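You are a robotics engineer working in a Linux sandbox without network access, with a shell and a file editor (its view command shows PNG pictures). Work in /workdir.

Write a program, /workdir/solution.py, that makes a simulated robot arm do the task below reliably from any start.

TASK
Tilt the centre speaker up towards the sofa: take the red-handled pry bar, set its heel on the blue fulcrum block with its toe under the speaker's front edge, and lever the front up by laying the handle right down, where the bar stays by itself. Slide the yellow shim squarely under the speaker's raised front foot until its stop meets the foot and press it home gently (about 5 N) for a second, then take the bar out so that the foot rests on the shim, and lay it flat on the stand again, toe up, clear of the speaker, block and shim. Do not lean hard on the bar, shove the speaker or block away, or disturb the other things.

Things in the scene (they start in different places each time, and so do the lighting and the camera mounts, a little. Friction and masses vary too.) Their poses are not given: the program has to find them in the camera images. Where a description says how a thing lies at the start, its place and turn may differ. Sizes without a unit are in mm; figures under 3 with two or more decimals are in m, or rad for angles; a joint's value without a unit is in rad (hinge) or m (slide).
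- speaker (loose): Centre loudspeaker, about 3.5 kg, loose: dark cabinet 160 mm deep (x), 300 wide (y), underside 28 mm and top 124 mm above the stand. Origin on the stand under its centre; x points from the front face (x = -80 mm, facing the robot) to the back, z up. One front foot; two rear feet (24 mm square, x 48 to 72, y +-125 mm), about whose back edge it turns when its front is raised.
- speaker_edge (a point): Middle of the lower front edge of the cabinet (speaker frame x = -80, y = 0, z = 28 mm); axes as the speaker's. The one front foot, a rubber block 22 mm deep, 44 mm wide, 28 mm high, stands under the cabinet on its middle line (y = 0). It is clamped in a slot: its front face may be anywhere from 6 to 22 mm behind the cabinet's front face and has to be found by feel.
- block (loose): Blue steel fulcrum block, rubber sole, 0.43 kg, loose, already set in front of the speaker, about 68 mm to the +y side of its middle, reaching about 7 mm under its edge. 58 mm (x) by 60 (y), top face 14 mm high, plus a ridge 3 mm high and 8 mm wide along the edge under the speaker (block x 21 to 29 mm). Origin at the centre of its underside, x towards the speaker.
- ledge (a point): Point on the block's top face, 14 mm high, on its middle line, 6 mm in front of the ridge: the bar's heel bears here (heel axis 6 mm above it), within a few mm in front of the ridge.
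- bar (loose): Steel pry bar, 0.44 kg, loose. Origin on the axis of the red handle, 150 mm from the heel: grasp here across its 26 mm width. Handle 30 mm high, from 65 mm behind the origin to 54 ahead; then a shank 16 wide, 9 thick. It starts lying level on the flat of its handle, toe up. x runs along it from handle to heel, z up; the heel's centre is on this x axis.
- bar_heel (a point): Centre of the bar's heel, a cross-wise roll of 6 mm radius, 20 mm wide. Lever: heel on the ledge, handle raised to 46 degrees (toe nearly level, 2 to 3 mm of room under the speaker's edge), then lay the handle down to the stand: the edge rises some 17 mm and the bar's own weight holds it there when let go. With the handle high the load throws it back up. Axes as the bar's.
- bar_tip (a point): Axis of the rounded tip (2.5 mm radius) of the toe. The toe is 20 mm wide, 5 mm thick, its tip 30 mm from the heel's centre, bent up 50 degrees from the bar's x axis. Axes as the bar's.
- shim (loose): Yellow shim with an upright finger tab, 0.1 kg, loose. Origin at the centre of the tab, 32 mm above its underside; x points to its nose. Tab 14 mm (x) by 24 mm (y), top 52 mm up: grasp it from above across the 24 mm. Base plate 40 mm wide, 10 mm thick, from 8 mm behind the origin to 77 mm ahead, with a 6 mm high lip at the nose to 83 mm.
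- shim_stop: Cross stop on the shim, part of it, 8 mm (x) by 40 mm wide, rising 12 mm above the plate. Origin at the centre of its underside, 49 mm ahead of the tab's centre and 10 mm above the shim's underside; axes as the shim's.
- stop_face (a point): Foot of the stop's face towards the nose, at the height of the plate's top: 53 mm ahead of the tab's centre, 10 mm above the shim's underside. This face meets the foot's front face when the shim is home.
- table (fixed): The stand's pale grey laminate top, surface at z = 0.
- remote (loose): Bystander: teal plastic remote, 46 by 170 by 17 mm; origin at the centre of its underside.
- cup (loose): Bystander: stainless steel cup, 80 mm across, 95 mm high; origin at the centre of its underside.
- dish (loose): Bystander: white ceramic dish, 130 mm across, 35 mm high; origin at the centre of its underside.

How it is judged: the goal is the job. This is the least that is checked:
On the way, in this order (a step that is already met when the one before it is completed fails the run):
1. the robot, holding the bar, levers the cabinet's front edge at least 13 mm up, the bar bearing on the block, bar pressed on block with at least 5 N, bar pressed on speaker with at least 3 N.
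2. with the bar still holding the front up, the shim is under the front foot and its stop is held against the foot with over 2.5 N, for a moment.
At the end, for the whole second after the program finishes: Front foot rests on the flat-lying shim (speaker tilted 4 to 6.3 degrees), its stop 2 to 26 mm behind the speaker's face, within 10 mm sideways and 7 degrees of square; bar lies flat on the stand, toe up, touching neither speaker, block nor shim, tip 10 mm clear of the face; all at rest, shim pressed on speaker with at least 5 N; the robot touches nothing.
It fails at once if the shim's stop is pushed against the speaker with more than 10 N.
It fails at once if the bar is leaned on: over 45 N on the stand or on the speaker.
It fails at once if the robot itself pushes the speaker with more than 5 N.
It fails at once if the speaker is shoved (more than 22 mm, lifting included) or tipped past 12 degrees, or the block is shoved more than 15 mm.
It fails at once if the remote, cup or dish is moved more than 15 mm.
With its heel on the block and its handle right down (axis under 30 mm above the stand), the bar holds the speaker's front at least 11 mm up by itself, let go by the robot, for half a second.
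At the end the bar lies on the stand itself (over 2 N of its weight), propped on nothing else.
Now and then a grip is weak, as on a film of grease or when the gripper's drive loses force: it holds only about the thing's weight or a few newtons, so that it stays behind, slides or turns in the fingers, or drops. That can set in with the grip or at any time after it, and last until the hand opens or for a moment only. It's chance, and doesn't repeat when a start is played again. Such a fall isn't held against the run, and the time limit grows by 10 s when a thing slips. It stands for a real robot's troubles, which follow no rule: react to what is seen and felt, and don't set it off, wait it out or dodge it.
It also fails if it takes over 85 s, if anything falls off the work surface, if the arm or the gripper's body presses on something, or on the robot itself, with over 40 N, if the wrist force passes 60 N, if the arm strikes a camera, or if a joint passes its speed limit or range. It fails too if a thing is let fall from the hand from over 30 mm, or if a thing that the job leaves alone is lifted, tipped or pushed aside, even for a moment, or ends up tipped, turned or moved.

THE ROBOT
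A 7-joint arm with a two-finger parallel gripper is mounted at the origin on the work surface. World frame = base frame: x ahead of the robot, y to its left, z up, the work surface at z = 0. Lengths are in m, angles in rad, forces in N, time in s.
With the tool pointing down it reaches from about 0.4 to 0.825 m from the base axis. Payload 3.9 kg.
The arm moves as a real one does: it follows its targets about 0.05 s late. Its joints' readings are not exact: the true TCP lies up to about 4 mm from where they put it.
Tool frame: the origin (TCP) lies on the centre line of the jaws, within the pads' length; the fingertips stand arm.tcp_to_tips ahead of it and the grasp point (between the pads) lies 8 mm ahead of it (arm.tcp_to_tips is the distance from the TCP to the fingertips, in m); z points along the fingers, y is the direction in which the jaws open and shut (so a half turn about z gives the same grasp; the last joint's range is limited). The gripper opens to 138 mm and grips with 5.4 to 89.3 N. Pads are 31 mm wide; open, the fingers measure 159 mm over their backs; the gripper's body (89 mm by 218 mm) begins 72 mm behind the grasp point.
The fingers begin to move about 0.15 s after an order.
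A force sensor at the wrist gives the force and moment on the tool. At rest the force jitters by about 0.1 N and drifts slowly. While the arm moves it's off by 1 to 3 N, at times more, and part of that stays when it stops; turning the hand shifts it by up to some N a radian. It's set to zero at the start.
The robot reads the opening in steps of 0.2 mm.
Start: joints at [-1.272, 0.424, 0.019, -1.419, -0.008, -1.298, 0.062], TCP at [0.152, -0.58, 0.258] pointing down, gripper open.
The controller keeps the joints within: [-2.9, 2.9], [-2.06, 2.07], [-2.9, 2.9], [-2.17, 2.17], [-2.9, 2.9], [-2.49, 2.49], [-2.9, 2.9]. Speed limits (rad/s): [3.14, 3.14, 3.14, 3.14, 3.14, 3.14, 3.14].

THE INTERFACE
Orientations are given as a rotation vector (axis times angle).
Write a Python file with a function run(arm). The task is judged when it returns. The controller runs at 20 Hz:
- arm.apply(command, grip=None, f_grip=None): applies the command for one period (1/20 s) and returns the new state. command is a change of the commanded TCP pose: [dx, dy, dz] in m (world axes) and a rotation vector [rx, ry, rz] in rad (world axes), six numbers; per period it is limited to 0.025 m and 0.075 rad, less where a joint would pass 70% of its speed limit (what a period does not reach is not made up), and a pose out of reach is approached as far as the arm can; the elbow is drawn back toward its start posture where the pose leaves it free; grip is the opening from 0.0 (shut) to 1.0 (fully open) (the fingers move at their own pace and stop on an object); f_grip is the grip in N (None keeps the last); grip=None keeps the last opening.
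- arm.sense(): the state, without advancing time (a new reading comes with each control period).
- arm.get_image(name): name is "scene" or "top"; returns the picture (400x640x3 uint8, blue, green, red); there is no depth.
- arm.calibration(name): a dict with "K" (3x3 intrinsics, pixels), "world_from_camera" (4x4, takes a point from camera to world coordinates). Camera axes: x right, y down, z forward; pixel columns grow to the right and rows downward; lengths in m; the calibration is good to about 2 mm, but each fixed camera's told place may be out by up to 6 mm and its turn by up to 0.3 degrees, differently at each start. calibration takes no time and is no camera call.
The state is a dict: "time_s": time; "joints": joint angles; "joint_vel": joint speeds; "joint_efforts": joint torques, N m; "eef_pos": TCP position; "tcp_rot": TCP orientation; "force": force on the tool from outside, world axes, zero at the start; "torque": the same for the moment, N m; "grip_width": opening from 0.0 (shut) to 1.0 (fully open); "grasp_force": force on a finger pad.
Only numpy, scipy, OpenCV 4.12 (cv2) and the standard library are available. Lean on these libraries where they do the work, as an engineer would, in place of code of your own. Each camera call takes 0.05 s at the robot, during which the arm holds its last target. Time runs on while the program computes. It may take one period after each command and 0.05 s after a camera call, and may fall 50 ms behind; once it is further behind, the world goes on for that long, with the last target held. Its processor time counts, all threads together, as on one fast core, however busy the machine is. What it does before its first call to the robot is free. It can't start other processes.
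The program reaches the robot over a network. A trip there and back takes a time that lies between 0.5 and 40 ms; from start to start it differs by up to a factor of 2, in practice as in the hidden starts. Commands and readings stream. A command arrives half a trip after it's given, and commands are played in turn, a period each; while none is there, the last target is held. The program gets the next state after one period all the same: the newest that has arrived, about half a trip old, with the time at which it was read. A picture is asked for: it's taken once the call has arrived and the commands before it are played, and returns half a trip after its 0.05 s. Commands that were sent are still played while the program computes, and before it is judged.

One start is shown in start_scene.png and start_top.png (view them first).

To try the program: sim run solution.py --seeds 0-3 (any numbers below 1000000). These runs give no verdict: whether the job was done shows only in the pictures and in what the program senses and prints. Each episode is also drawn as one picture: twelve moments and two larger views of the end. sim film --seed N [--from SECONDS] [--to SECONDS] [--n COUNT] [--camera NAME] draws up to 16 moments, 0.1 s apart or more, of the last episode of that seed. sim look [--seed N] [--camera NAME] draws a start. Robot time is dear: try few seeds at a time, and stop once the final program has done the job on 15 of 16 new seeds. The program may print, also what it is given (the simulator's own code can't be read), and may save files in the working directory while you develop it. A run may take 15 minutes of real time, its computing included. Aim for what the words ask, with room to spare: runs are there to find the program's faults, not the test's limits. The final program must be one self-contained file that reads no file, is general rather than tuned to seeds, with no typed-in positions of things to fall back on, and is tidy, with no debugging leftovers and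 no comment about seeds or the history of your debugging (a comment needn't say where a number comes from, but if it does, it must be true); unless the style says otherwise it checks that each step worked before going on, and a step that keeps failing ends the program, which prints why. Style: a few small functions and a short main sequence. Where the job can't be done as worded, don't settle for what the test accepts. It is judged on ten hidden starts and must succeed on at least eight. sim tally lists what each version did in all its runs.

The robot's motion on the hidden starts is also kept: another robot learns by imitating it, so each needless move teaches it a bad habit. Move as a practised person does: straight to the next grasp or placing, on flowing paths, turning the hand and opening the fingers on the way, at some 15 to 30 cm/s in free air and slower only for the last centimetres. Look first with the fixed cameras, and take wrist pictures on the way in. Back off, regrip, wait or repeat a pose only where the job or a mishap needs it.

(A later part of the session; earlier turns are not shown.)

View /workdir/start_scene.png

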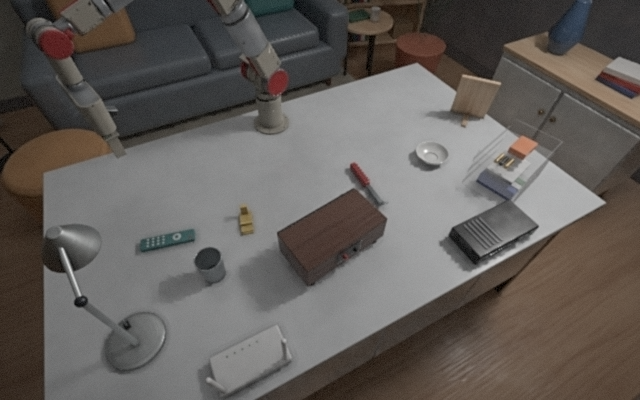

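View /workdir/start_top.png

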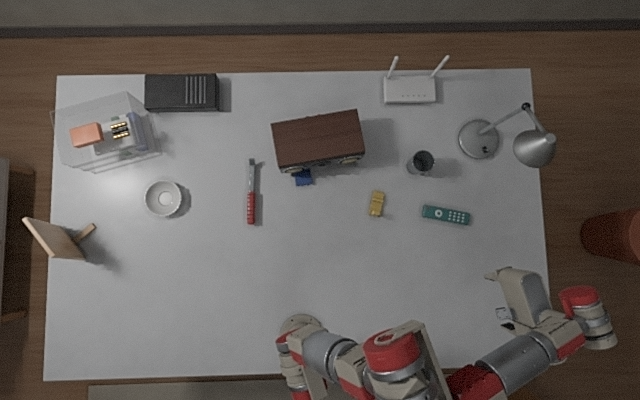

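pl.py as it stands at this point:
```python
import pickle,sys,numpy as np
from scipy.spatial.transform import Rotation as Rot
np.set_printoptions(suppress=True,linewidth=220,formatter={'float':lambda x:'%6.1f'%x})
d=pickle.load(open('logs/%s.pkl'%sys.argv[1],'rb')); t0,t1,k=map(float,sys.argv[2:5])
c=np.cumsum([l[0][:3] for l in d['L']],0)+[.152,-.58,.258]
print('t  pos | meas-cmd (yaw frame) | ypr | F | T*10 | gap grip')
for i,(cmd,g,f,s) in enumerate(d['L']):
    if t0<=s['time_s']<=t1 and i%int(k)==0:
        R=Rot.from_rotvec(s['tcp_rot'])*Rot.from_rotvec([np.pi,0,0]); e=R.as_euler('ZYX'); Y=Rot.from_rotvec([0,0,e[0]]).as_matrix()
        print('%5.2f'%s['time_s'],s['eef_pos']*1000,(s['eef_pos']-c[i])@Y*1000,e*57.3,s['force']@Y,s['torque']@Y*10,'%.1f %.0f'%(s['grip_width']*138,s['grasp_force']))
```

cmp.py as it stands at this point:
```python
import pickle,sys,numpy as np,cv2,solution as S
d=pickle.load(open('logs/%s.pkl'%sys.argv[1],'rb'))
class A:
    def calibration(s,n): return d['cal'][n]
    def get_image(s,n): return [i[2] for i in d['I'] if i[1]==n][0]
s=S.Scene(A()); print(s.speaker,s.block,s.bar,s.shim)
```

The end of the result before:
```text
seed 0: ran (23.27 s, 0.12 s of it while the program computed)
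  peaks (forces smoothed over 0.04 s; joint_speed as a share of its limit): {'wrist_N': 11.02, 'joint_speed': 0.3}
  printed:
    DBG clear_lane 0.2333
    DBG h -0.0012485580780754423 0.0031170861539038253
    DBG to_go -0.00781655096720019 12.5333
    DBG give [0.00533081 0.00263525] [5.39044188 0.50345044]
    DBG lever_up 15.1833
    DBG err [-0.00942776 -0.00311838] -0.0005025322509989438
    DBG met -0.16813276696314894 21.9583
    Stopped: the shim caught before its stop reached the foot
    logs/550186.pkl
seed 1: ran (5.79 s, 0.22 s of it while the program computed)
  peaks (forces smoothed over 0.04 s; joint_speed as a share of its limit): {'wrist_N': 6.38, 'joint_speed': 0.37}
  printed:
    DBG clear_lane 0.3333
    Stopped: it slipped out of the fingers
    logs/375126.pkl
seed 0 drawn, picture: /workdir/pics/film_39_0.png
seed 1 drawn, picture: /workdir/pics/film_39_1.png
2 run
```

```bash
cd /workdir; python3 pl.py 375126 3.3 6 1; python3 pl.py 550186 10.5 15.3 2;python3 pl.py 550186 20.5 23 1
```

View /workdir/pics/film_39_1.png

View /workdir/pics/film_39_0.png

```text
t  pos | meas-cmd (yaw frame) | ypr | F | T*10 | gap grip
 3.33 [ 396.3 -195.9   27.1] [  -1.4    1.0   -0.9] [   7.0    0.2    0.1] [   0.7    3.3   -0.4] [   0.4   -0.1    0.6] 66.0 0
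 3.38 [ 395.8 -195.9   26.9] [  -2.0    1.2   -1.1] [   6.9    0.2    0.1] [   0.9    2.8   -0.2] [   0.3   -0.3    0.6] 62.5 0
 3.43 [ 395.2 -195.8   26.6] [  -2.5    1.3   -1.4] [   6.9    0.2    0.1] [   1.0    3.2    0.3] [   0.3   -0.2    0.6] 56.8 0
 3.48 [ 394.7 -195.6   26.3] [  -3.0    1.5   -1.7] [   6.9    0.3    0.2] [   1.2    3.6   -0.3] [   0.5   -0.1    0.6] 50.2 0
 3.53 [ 394.9 -195.8   26.4] [  -2.8    1.3   -1.6] [   6.9    0.3    0.2] [  -0.1    3.7   -0.2] [   0.5    0.3    0.7] 43.3 0
 3.58 [ 395.9 -196.5   26.7] [  -1.9    0.5   -1.3] [   6.8    0.2    0.1] [   0.5    2.1   -0.8] [  -0.9    0.2    0.4] 36.5 0
 3.63 [ 396.7 -197.3   26.9] [  -1.2   -0.4   -1.1] [   6.8    0.1    0.0] [   1.6    3.1   -0.8] [   0.3   -0.3    0.6] 29.4 0
 3.68 [ 397.1 -198.1   26.9] [  -1.0   -1.2   -1.1] [   7.5   -0.0   -0.0] [   1.7    3.8   -3.1] [   2.5   -0.4    5.2] 26.3 58
 3.73 [ 396.9 -198.4   26.9] [  -1.1   -1.5   -1.1] [   7.0   -0.0    0.0] [   1.6    3.4   -2.3] [   1.0    0.5    0.7] 26.0 59
 3.78 [ 396.7 -198.4   26.9] [  -1.3   -1.5   -1.4] [   6.9    0.0    0.0] [   1.3    3.4   -3.6] [   0.2    0.8    0.5] 26.0 59
 3.83 [ 396.5 -198.3   27.1] [  -1.6   -1.4   -1.5] [   6.3    0.1    0.0] [   0.1    1.6   -2.7] [  -0.9    1.4    0.1] 25.8 61
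 3.88 [ 396.7 -198.4   27.6] [  -1.3   -1.4   -1.3] [   6.6    0.1    0.0] [   0.3    3.1   -0.7] [   0.3    1.2    0.7] 26.0 18
 3.93 [ 397.0 -198.3   27.8] [  -1.1   -1.4   -1.4] [   6.6    0.1    0.0] [   0.2    3.3   -1.6] [  -0.1    0.7    0.5] 26.0 15
 3.98 [ 397.2 -198.3   28.2] [  -0.9   -1.4   -1.3] [   6.6    0.0    0.0] [   0.4    3.5   -0.9] [   0.3    0.6    0.6] 26.0 15
 4.03 [ 397.3 -198.2   28.4] [  -0.7   -1.4   -1.4] [   6.6    0.1    0.0] [   0.5    3.1   -1.3] [  -0.0    0.7    0.5] 26.0 15
 4.08 [ 397.4 -198.2   28.7] [  -0.7   -1.4   -1.2] [   6.6    0.1    0.0] [   0.6    3.2   -1.1] [   0.2    0.3    0.6] 26.0 15
 4.13 [ 397.5 -198.2   29.0] [  -0.5   -1.4   -1.4] [   6.6    0.1    0.0] [   1.0    3.3   -1.7] [   0.1   -0.1    0.5] 26.0 15
 4.18 [ 397.6 -198.2   29.5] [  -0.5   -1.4   -2.2] [   6.6    0.2    0.0] [   0.6    2.6   -1.7] [  -0.6   -0.1    0.5] 26.0 15
 4.23 [ 397.7 -198.0   30.6] [  -0.4   -1.2   -3.7] [   6.6    0.4    0.0] [   0.9    2.0   -2.2] [  -1.0    0.0    0.4] 26.0 15
 4.28 [ 398.2 -197.8   32.5] [  -0.1   -1.1   -6.0] [   6.6    0.8    0.1] [   0.6    2.6   -2.3] [  -1.4    0.2    0.5] 26.0 15
 4.33 [ 398.9 -197.3   35.5] [   0.4   -0.9   -8.8] [   6.6    1.4    0.1] [   1.0    1.8   -2.6] [  -1.5   -1.0    0.4] 26.0 15
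 4.38 [ 399.2 -196.8   40.6] [   0.3   -1.2  -10.9] [   6.5    2.3    0.2] [   1.0    3.1   -1.3] [  -1.3   -0.7   -0.0] 26.0 15
 4.43 [ 399.4 -195.9   47.5] [  -0.1   -2.1  -12.1] [   6.6    3.6    0.2] [   0.6    1.5   -1.2] [  -1.6   -0.5    0.3] 25.8 15
 4.48 [ 400.1 -194.4   55.5] [   0.0   -3.6  -12.4] [   6.6    4.9    0.1] [   0.9    2.8    0.6] [  -0.4   -0.9    0.7] 15.2 0
t  pos | meas-cmd (yaw frame) | ypr | F | T*10 | gap grip
10.58 [ 475.3   36.0  134.3] [  -0.5    0.8   -1.2] [ -11.2   45.1    0.0] [  -3.4   -2.1   -0.2] [  -0.2  -10.6    0.7] 25.8 60
10.68 [ 477.4   35.5  134.4] [  -0.2    0.7   -1.1] [ -11.2   45.1    0.0] [  -2.6   -2.0   -0.3] [  -0.0  -11.5    0.6] 25.8 60
10.78 [ 479.0   34.9  134.4] [   0.0    0.4   -1.0] [ -11.2   45.1    0.0] [  -3.5   -2.5   -1.3] [   0.0  -12.2    0.7] 25.8 60
10.88 [ 480.1   34.3  134.5] [   0.1    0.1   -0.8] [ -11.1   45.1    0.1] [  -3.3   -2.0   -0.9] [   0.0  -12.0    0.7] 25.8 60
10.98 [ 481.1   33.9  134.5] [   0.1   -0.1   -0.7] [ -11.2   45.1    0.0] [  -2.6   -1.9   -1.9] [  -0.1  -12.8    0.6] 25.8 60
11.08 [ 482.1   33.4  134.5] [   0.0   -0.4   -0.6] [ -11.2   45.2   -0.0] [  -3.2   -2.3   -2.1] [  -0.1  -12.1    0.7] 25.8 60
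11.18 [ 483.2   33.2  134.5] [   0.0   -0.4   -0.5] [ -11.2   45.2   -0.0] [  -3.3   -2.0   -2.1] [  -0.2  -12.3    0.7] 25.8 60
11.28 [ 484.1   33.0  134.5] [  -0.1   -0.4   -0.5] [ -11.3   45.2   -0.1] [  -3.5   -2.3   -1.6] [  -0.3  -12.0    0.7] 25.8 60
11.38 [ 485.2   32.8  134.5] [  -0.1   -0.4   -0.4] [ -11.3   45.2   -0.1] [  -3.5   -2.4   -1.6] [  -0.2  -11.9    0.7] 25.8 60
11.48 [ 486.2   32.7  134.5] [  -0.2   -0.3   -0.3] [ -11.3   45.2   -0.1] [  -3.5   -2.0   -1.9] [  -0.3  -11.5    0.7] 25.8 60
11.58 [ 487.2   32.4  134.5] [  -0.3   -0.4   -0.4] [ -11.3   45.2   -0.1] [  -3.6   -1.9   -1.1] [  -0.3  -10.9    0.6] 25.8 60
11.68 [ 488.5   32.3  134.5] [  -0.1   -0.3   -0.5] [ -11.3   45.2   -0.0] [  -3.1   -2.3   -0.6] [  -0.2  -11.4    0.6] 25.8 60
11.78 [ 489.5   32.1  134.5] [  -0.1   -0.2   -0.3] [ -11.3   45.2   -0.0] [  -2.9   -2.2   -0.9] [  -0.1  -10.7    0.6] 25.8 60
11.88 [ 490.0   32.1  134.8] [  -0.8   -0.1   -0.1] [ -11.4   45.3   -0.1] [  -4.5   -2.7   -0.9] [  -0.5   -8.1    1.0] 25.8 60
11.98 [ 490.4   32.2  135.1] [  -1.4    0.1    0.1] [ -11.4   45.5   -0.1] [  -5.2   -2.7    0.0] [  -1.5   -4.9    1.1] 25.8 60
12.08 [ 492.0   32.2  134.9] [  -1.0    0.4   -0.0] [ -11.4   45.4   -0.0] [  -4.8   -2.4   -0.4] [  -1.3   -6.0    1.0] 25.8 60
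12.18 [ 493.3   32.1  134.8] [  -0.8    0.5   -0.2] [ -11.3   45.3    0.0] [  -5.4   -2.2    0.0] [  -0.7   -5.2    0.9] 25.8 60
12.28 [ 494.6   31.8  134.7] [  -0.6    0.5   -0.4] [ -11.3   45.3   -0.0] [  -5.6   -2.1   -0.4] [  -0.8   -5.6    0.9] 25.8 60
12.38 [ 495.8   31.7  134.7] [  -0.4    0.6   -0.5] [ -11.3   45.2   -0.1] [  -5.8   -2.0    0.0] [  -1.2   -5.5    0.9] 25.8 60
12.48 [ 496.6   31.6  134.8] [  -0.7    0.6   -0.3] [ -11.3   45.3   -0.1] [  -6.2   -2.2    0.1] [  -1.5   -4.0    1.0] 25.8 60
12.58 [ 497.0   31.5  135.0] [  -0.8    0.7    0.2] [ -11.2   45.4   -0.1] [  -6.8   -2.4    0.7] [  -1.8   -0.5    1.0] 25.8 60
12.68 [ 497.0   31.5  135.0] [  -0.2    0.6    0.8] [ -11.2   45.4   -0.1] [  -7.2   -2.7    0.5] [  -2.1   -0.7    1.1] 25.8 60
12.78 [ 496.7   31.6  134.4] [   1.1    0.7    1.5] [ -11.2   45.3   -0.1] [  -8.4   -2.9    7.3] [  -3.3    6.5    1.2] 25.8 60
12.88 [ 494.6   31.7  132.7] [   2.0    0.4    1.6] [ -11.0   44.5    0.1] [  -8.5   -2.6    9.4] [  -2.1    6.7    1.1] 25.8 60
12.98 [ 491.1   32.1  129.7] [   2.7    0.0    2.1] [ -11.0   42.7    0.3] [  -8.2   -2.9    8.8] [  -0.3    7.1    0.9] 25.8 60
13.08 [ 486.8   33.3  125.4] [   2.8    0.4    2.3] [ -11.0   40.4    0.2] [  -7.2   -2.2    7.4] [  -1.6    5.7    0.9] 25.8 60
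13.18 [ 482.5   34.5  120.8] [   2.8    0.8    2.6] [ -11.2   37.8   -0.0] [  -6.5   -2.6    7.2] [  -3.7    7.6    0.3] 25.8 60
13.28 [ 477.9   35.4  115.8] [   2.3    0.8    2.9] [ -11.2   35.3    0.0] [  -7.4   -3.3    5.5] [  -3.1    8.6    0.4] 25.8 60
13.38 [ 473.6   36.3  110.6] [   1.9    0.8    3.0] [ -11.2   32.9    0.0] [  -7.4   -3.0    6.2] [  -3.0    9.6    0.3] 25.8 60
13.48 [ 469.4   37.2  105.3] [   1.5    0.9    3.0] [ -11.2   30.4   -0.0] [  -9.4   -2.6    6.6] [  -3.2   10.3    0.2] 25.8 60
13.58 [ 465.5   38.0   99.8] [   1.2    0.9    3.2] [ -11.2   27.8   -0.0] [  -8.3   -3.3    6.0] [  -3.4   10.2    0.0] 25.8 60
13.68 [ 461.8   38.8   94.0] [   0.8    0.9    3.2] [ -11.2   25.3   -0.0] [  -8.1   -3.0    6.6] [  -3.7   11.2   -0.3] 25.8 60
13.78 [ 458.4   39.4   88.2] [   0.5    0.9    3.2] [ -11.1   22.8   -0.0] [  -9.4   -3.8    7.4] [  -4.0   11.7   -0.5] 25.8 60
13.88 [ 455.2   40.1   82.2] [   0.1    1.0    3.2] [ -11.2   20.3   -0.0] [ -10.5   -4.4    5.6] [  -3.9   12.1   -0.8] 25.8 60
13.98 [ 452.3   40.7   76.0] [  -0.2    1.0    3.1] [ -11.2   17.8   -0.0] [ -10.8   -3.7    8.1] [  -3.9   12.1   -0.9] 25.8 60
14.08 [ 449.6   41.3   69.7] [  -0.5    1.1    3.0] [ -11.2   15.3   -0.1] [ -10.5   -3.0    7.4] [  -4.0   12.4   -1.0] 25.8 60
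14.18 [ 447.2   41.8   63.3] [  -0.9    1.1    2.9] [ -11.2   12.8   -0.1] [ -11.0   -3.0    6.2] [  -3.9   12.6   -1.2] 25.8 60
14.28 [ 445.1   42.3   56.8] [  -1.1    1.2    2.8] [ -11.2   10.3   -0.1] [ -10.7   -3.5    6.0] [  -3.8   12.7   -1.3] 25.8 60
14.38 [ 443.3   42.8   50.1] [  -1.5    1.3    2.5] [ -11.2    7.7   -0.1] [ -10.8   -4.8    6.2] [  -4.2   12.6   -1.6] 25.8 60
14.48 [ 441.8   43.2   43.7] [  -1.8    1.4    2.2] [ -11.2    5.3   -0.1] [ -11.9   -3.5    6.2] [  -4.6   12.2   -2.1] 25.8 60
14.58 [ 440.7   43.5   38.0] [  -2.0    1.4    1.2] [ -11.2    3.1   -0.1] [ -10.8   -3.9    4.3] [  -5.2   10.8   -2.6] 25.8 60
14.68 [ 440.1   43.6   33.9] [  -2.2    1.5    0.1] [ -11.2    1.6   -0.2] [ -11.5   -4.0    5.2] [  -5.4   10.0   -2.8] 25.8 60
14.78 [ 439.8   43.7   31.8] [  -2.0    1.5   -0.9] [ -11.2    0.8   -0.2] [ -11.0   -4.1    5.4] [  -5.6    9.6   -2.8] 25.8 60
14.88 [ 439.7   43.6   31.2] [  -1.8    1.3   -1.3] [ -11.2    0.5   -0.2] [ -10.8   -4.4    4.3] [  -5.0   10.1   -2.6] 25.8 60
14.98 [ 439.7   43.5   31.1] [  -1.6    1.3   -1.3] [ -11.1    0.5   -0.2] [ -10.6   -3.8    4.0] [  -4.2   10.6   -2.4] 25.8 60
15.08 [ 439.6   43.5   31.2] [  -1.7    1.2   -1.2] [ -11.1    0.4   -0.2] [ -10.5   -3.3    3.7] [  -3.4   10.9   -2.0] 25.8 60
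15.18 [ 446.9   44.2   31.8] [   5.4    3.3   -0.6] [ -10.5   -0.7    0.1] [  -0.8   -1.0    0.1] [  -0.1   -1.5    0.1] 40.5 0
15.28 [ 443.2   43.4   31.6] [   1.9    1.8   -1.3] [ -10.7   -0.2   -0.1] [  -4.0   -1.8   -0.4] [  -0.8    1.8    0.1] 48.8 0
t  pos | meas-cmd (yaw frame) | ypr | F | T*10 | gap grip
20.51 [ 469.9  -52.0   71.0] [  -8.7   -4.3    3.8] [ -11.4   -7.7    0.2] [  -6.1   -2.2   -2.2] [  -0.2    5.2    0.2] 23.7 50
20.56 [ 474.1  -48.1   67.9] [  -8.1   -2.6    3.8] [ -11.4   -7.7    0.2] [  -4.1    0.2   -2.2] [   1.3    4.2    0.5] 23.7 50
20.61 [ 479.0  -47.1   65.2] [  -5.8   -2.3    3.8] [ -11.4   -7.9    0.1] [  -1.7   -1.1   -2.2] [  -0.1    2.7    0.2] 23.7 50
20.66 [ 482.6  -46.8   62.5] [  -4.0   -2.0    3.1] [ -11.4   -8.0    0.1] [  -2.1   -1.7   -2.6] [   0.2    2.6    0.3] 23.7 50
20.71 [ 484.9  -47.2   60.0] [  -2.9   -2.1    2.1] [ -11.5   -8.0   -0.0] [  -2.5   -2.0   -3.1] [  -0.5    2.9    0.2] 23.7 50
20.76 [ 486.2  -47.7   58.3] [  -2.1   -2.4    1.1] [ -11.5   -7.9   -0.1] [  -3.5   -2.2   -2.8] [  -0.7    3.1    0.2] 23.7 50
20.81 [ 487.2  -48.0   57.3] [  -1.3   -2.5    0.3] [ -11.5   -7.9   -0.1] [  -3.8   -2.2   -1.7] [  -0.4    3.3    0.2] 23.7 50
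20.86 [ 487.8  -48.2   56.9] [  -0.7   -2.5   -0.0] [ -11.5   -7.9   -0.1] [  -3.1   -2.3   -1.4] [  -0.5    3.2    0.2] 23.7 50
20.91 [ 488.2  -48.3   56.8] [  -0.3   -2.5    0.5] [ -11.5   -8.0   -0.1] [  -3.6   -2.3   -1.5] [  -0.7    3.5    0.2] 23.7 50
20.96 [ 488.6  -48.1   56.2] [   0.1   -2.3    0.6] [ -11.5   -8.0   -0.1] [  -3.0   -2.3   -1.3] [  -0.6    3.1    0.2] 23.7 50
21.01 [ 488.8  -47.8   55.4] [   0.2   -1.9    0.5] [ -11.4   -8.0   -0.1] [  -4.1   -1.8   -1.7] [  -0.4    3.6    0.2] 23.7 50
21.06 [ 489.2  -47.6   54.8] [   0.6   -1.7    0.6] [ -11.3   -8.0   -0.1] [  -3.5   -2.4   -1.5] [  -0.5    3.4    0.2] 23.7 50
21.11 [ 489.7  -47.4   54.1] [   1.0   -1.4    0.7] [ -11.3   -8.0   -0.1] [  -2.7   -1.9   -1.0] [  -0.5    3.3    0.2] 23.7 50
21.16 [ 490.0  -47.3   53.5] [   1.3   -1.2    0.7] [ -11.3   -8.1   -0.0] [  -3.2   -2.0   -1.4] [  -0.4    3.5    0.2] 23.7 50
21.21 [ 490.4  -47.1   52.9] [   1.6   -0.9    0.8] [ -11.3   -8.1   -0.0] [  -3.3   -2.2   -1.1] [  -0.4    3.4    0.2] 23.7 50
21.26 [ 490.7  -46.8   52.3] [   1.9   -0.6    0.9] [ -11.3   -8.1   -0.0] [  -2.8   -2.0   -1.1] [  -0.5    3.4    0.1] 23.7 50
21.31 [ 491.1  -46.7   51.7] [   2.2   -0.4    1.0] [ -11.3   -8.1    0.0] [  -3.9   -1.9   -1.8] [  -0.5    3.5    0.2] 23.7 50
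21.36 [ 491.4  -46.6   51.2] [   2.6   -0.2    1.2] [ -11.3   -8.2    0.0] [  -3.6   -1.8   -0.9] [  -0.4    3.4    0.2] 23.7 50
21.41 [ 491.8  -46.4   50.6] [   2.9    0.0    1.3] [ -11.2   -8.2    0.0] [  -3.7   -1.2   -1.0] [  -0.5    3.4    0.1] 23.7 50
21.46 [ 492.2  -46.3   50.1] [   3.2    0.2    1.5] [ -11.2   -8.2    0.0] [  -3.7   -1.6   -1.7] [  -0.4    3.5    0.1] 23.7 50
21.51 [ 492.5  -46.2   49.5] [   3.5    0.4    1.6] [ -11.2   -8.3    0.0] [  -3.8   -1.6   -2.0] [  -0.4    3.5    0.2] 23.7 50
21.56 [ 492.9  -46.1   48.9] [   3.9    0.6    1.7] [ -11.2   -8.3    0.1] [  -3.0   -1.6   -1.8] [  -0.5    2.7    0.2] 23.7 50
21.61 [ 492.7  -46.0   48.3] [   3.7    0.6    1.8] [ -11.2   -8.3    0.0] [  -3.9   -2.1    1.9] [  -1.8    4.2    0.0] 23.7 50
21.66 [ 492.8  -46.0   48.3] [   3.8    0.6   -0.1] [ -11.1   -8.3    0.0] [  -4.1   -1.9    6.9] [  -1.9    3.2   -0.1] 23.7 50
21.71 [ 492.8  -45.9   48.3] [   3.8    0.6   -0.9] [ -11.1   -8.3    0.0] [  -3.7   -1.9    6.5] [  -1.4    2.6    0.1] 23.7 50
21.76 [ 492.8  -46.0   48.3] [   3.3    0.6   -0.9] [ -11.1   -8.3    0.0] [  -2.8   -1.5    6.1] [  -1.0    0.5    0.2] 23.7 50
21.81 [ 492.6  -45.9   48.3] [   2.1    0.7   -0.9] [ -10.9   -8.3   -0.0] [  -2.3   -1.4    5.7] [  -0.7   -0.2    0.2] 23.7 50
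21.86 [ 492.6  -45.9   48.3] [   0.6    0.6   -0.9] [ -10.9   -8.3   -0.0] [  -2.4   -1.7    6.0] [  -0.2   -0.0    0.4] 23.7 50
21.91 [ 492.7  -45.9   48.3] [  -1.4    0.7   -0.9] [ -10.8   -8.2   -0.0] [  -2.8   -2.0    6.0] [  -1.3   -0.2    0.2] 23.7 50
21.96 [ 492.9  -45.8   48.2] [  -3.6    0.8   -0.9] [ -10.8   -8.0   -0.0] [  -6.1   -1.1   10.8] [  -1.6    5.4    0.1] 23.7 50
```

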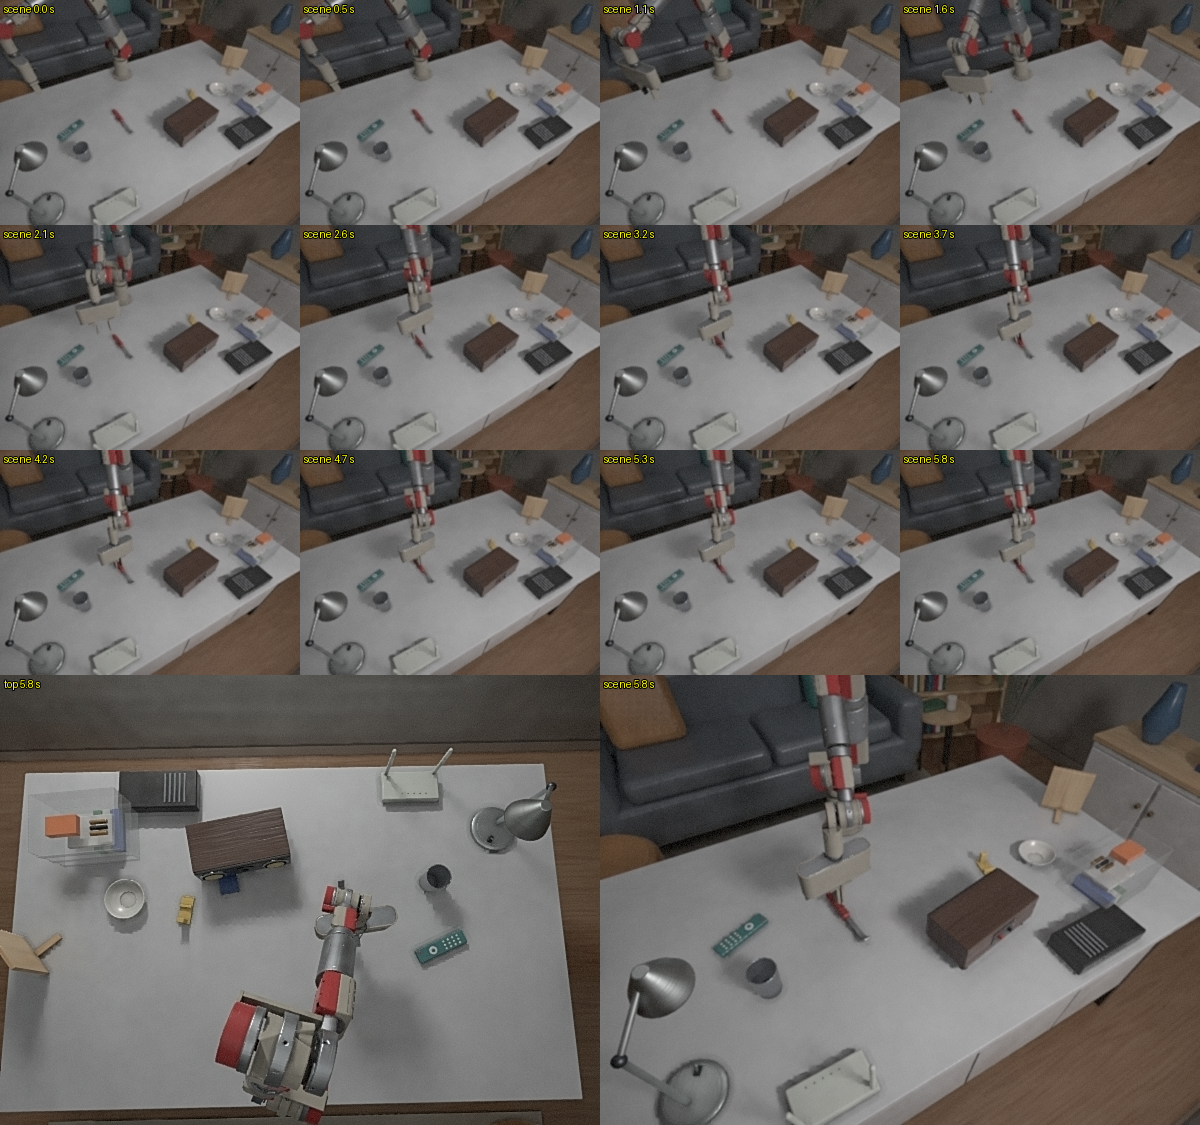

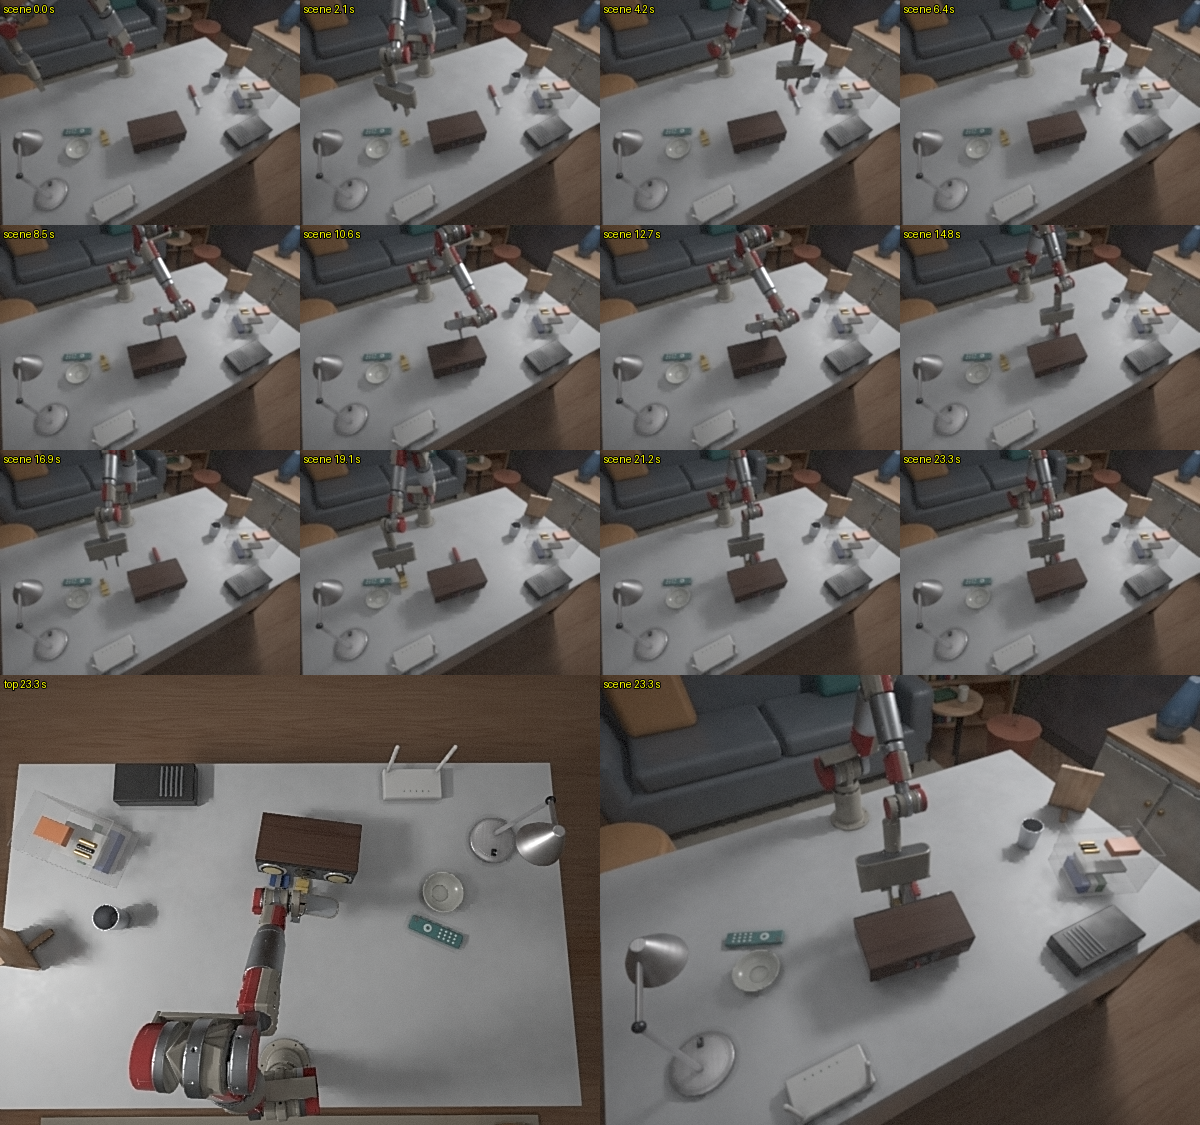

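```bash
cd /workdir; cat > cmp.py <<'E'
import pickle,sys,numpy as np,cv2,solution as S
np.set_printoptions(precision=1,suppress=True,linewidth=200)
tiles=[]
for nm in sys.argv[1:]:
    d=pickle.load(open('logs/%s.pkl'%nm,'rb'))
    class A:
        k=0
        def calibration(s,n): return d['cal'][n]
        def get_image(s,n): return [i[2] for i in d['I'] if i[1]==n][s.k]
    a=A(); s=S.Scene(a); rel=lambda p:np.r_[S.local(s.speaker,p)*1000,(p-s.speaker)[3]*57.3]
    print(nm,'block0',rel(s.block)); T=[i[0] for i in d['I'] if i[1]=='top']
    for a.k in range(len(T)):
        s.snap(); o='  t=%.1f'%T[a.k]
        if a.k:
          for c in s.cameras:
            for lab,col,so,g,fr in [('spk','brown',[S.tilted((S.LID if c is s.top else S.CABINET)[0],S.RAISED_TILT)],s.speaker,(0,1,3)),('blk','blue',S.BLOCK,s.block,(0,1)),('bar','red',S.HANDLE,S.place(s.block,.012,z=.02,pitch=-.023),(0,1,3))]:
                p,m=S.fit([c],col,so,g,fr)
                if m<.3: o+=' %s/%s %s %.2f'%(lab,c.name[0],rel(p),m)
          print(o)
        row=[]
        for c in s.cameras:
            u,v=c.project(S.place(s.speaker,-.14,.03)[:3]).astype(int); row.append(cv2.resize(np.clip(c.picture[v-70:v+70,u-70:u+70]*1.4,0,255).astype('uint8'),(420,420),interpolation=cv2.INTER_CUBIC))
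        tiles.append(np.vstack(row))
cv2.imwrite('pics/z.png',np.hstack(tiles[-4:]))
E
python3 cmp.py 550186;python3 pl.py 550186 17 18.6 3
```

View /workdir/pics/z.png

```text
550186 block0 [-102.    73.7    0. ]
  t=17.9 spk/t [-11.3   1.1   3.4] 0.14 blk/t [-101.3   70.5    0. ] 0.29 bar/t [-83.   78.1   0. ] 0.07 spk/s [-10.8   1.7   3.6] 0.17 bar/s [-87.4  75.   -1.6] 0.12
t  pos | meas-cmd (yaw frame) | ypr | F | T*10 | gap grip
17.08 [ 470.4 -311.5  120.7] [  -7.8    8.9    4.7] [  -7.6   -7.3   -0.1] [  -2.5   -3.5    2.1] [  -0.7    2.3    0.2] 56.1 0
17.23 [ 470.6 -339.5  109.5] [ -10.3   -1.1    8.6] [  -7.8   -7.5   -0.2] [  -3.8   -4.4    0.2] [  -2.0    3.6   -0.1] 56.1 0
17.38 [ 481.8 -343.2   87.2] [  -2.9    1.4    8.5] [  -7.1   -7.9    0.1] [  -3.8   -2.3   -2.4] [  -0.2    3.1    0.3] 56.1 0
17.53 [ 491.6 -344.7   67.3] [   4.3    1.2    7.5] [  -6.7   -8.3   -0.1] [  -2.2   -1.2   -3.2] [  -0.9    2.1    0.2] 56.1 0
17.68 [ 492.5 -343.4   53.3] [   3.7    2.7    2.5] [  -6.7   -8.1   -0.0] [  -4.8   -1.3   -1.3] [  -0.3    3.1    0.2] 56.1 0
17.83 [ 491.1 -344.7   49.3] [   2.3    1.2    0.3] [  -6.9   -8.1    0.0] [  -3.8   -1.4   -0.6] [  -0.3    3.1    0.2] 56.1 0
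18.11 [ 488.8 -346.7   48.6] [   0.3   -1.0   -0.3] [  -7.2   -8.1    0.0] [  -3.5   -1.7   -0.4] [  -0.3    2.9    0.1] 56.1 0
18.26 [ 488.8 -346.5   48.2] [   0.2   -0.8   -0.7] [  -7.2   -8.0    0.0] [  -3.5   -2.1   -0.5] [  -0.4    2.8    0.2] 46.9 0
18.41 [ 488.9 -346.1   48.0] [   0.3   -0.4   -0.9] [  -7.2   -8.0    0.0] [  -3.5   -2.1   -0.4] [  -0.6    2.9    0.2] 26.5 0
18.56 [ 488.9 -346.1   47.9] [   0.3   -0.4   -1.1] [  -7.1   -8.0    0.0] [  -4.1   -2.2    1.4] [  -0.1    3.1    0.2] 23.7 50
```

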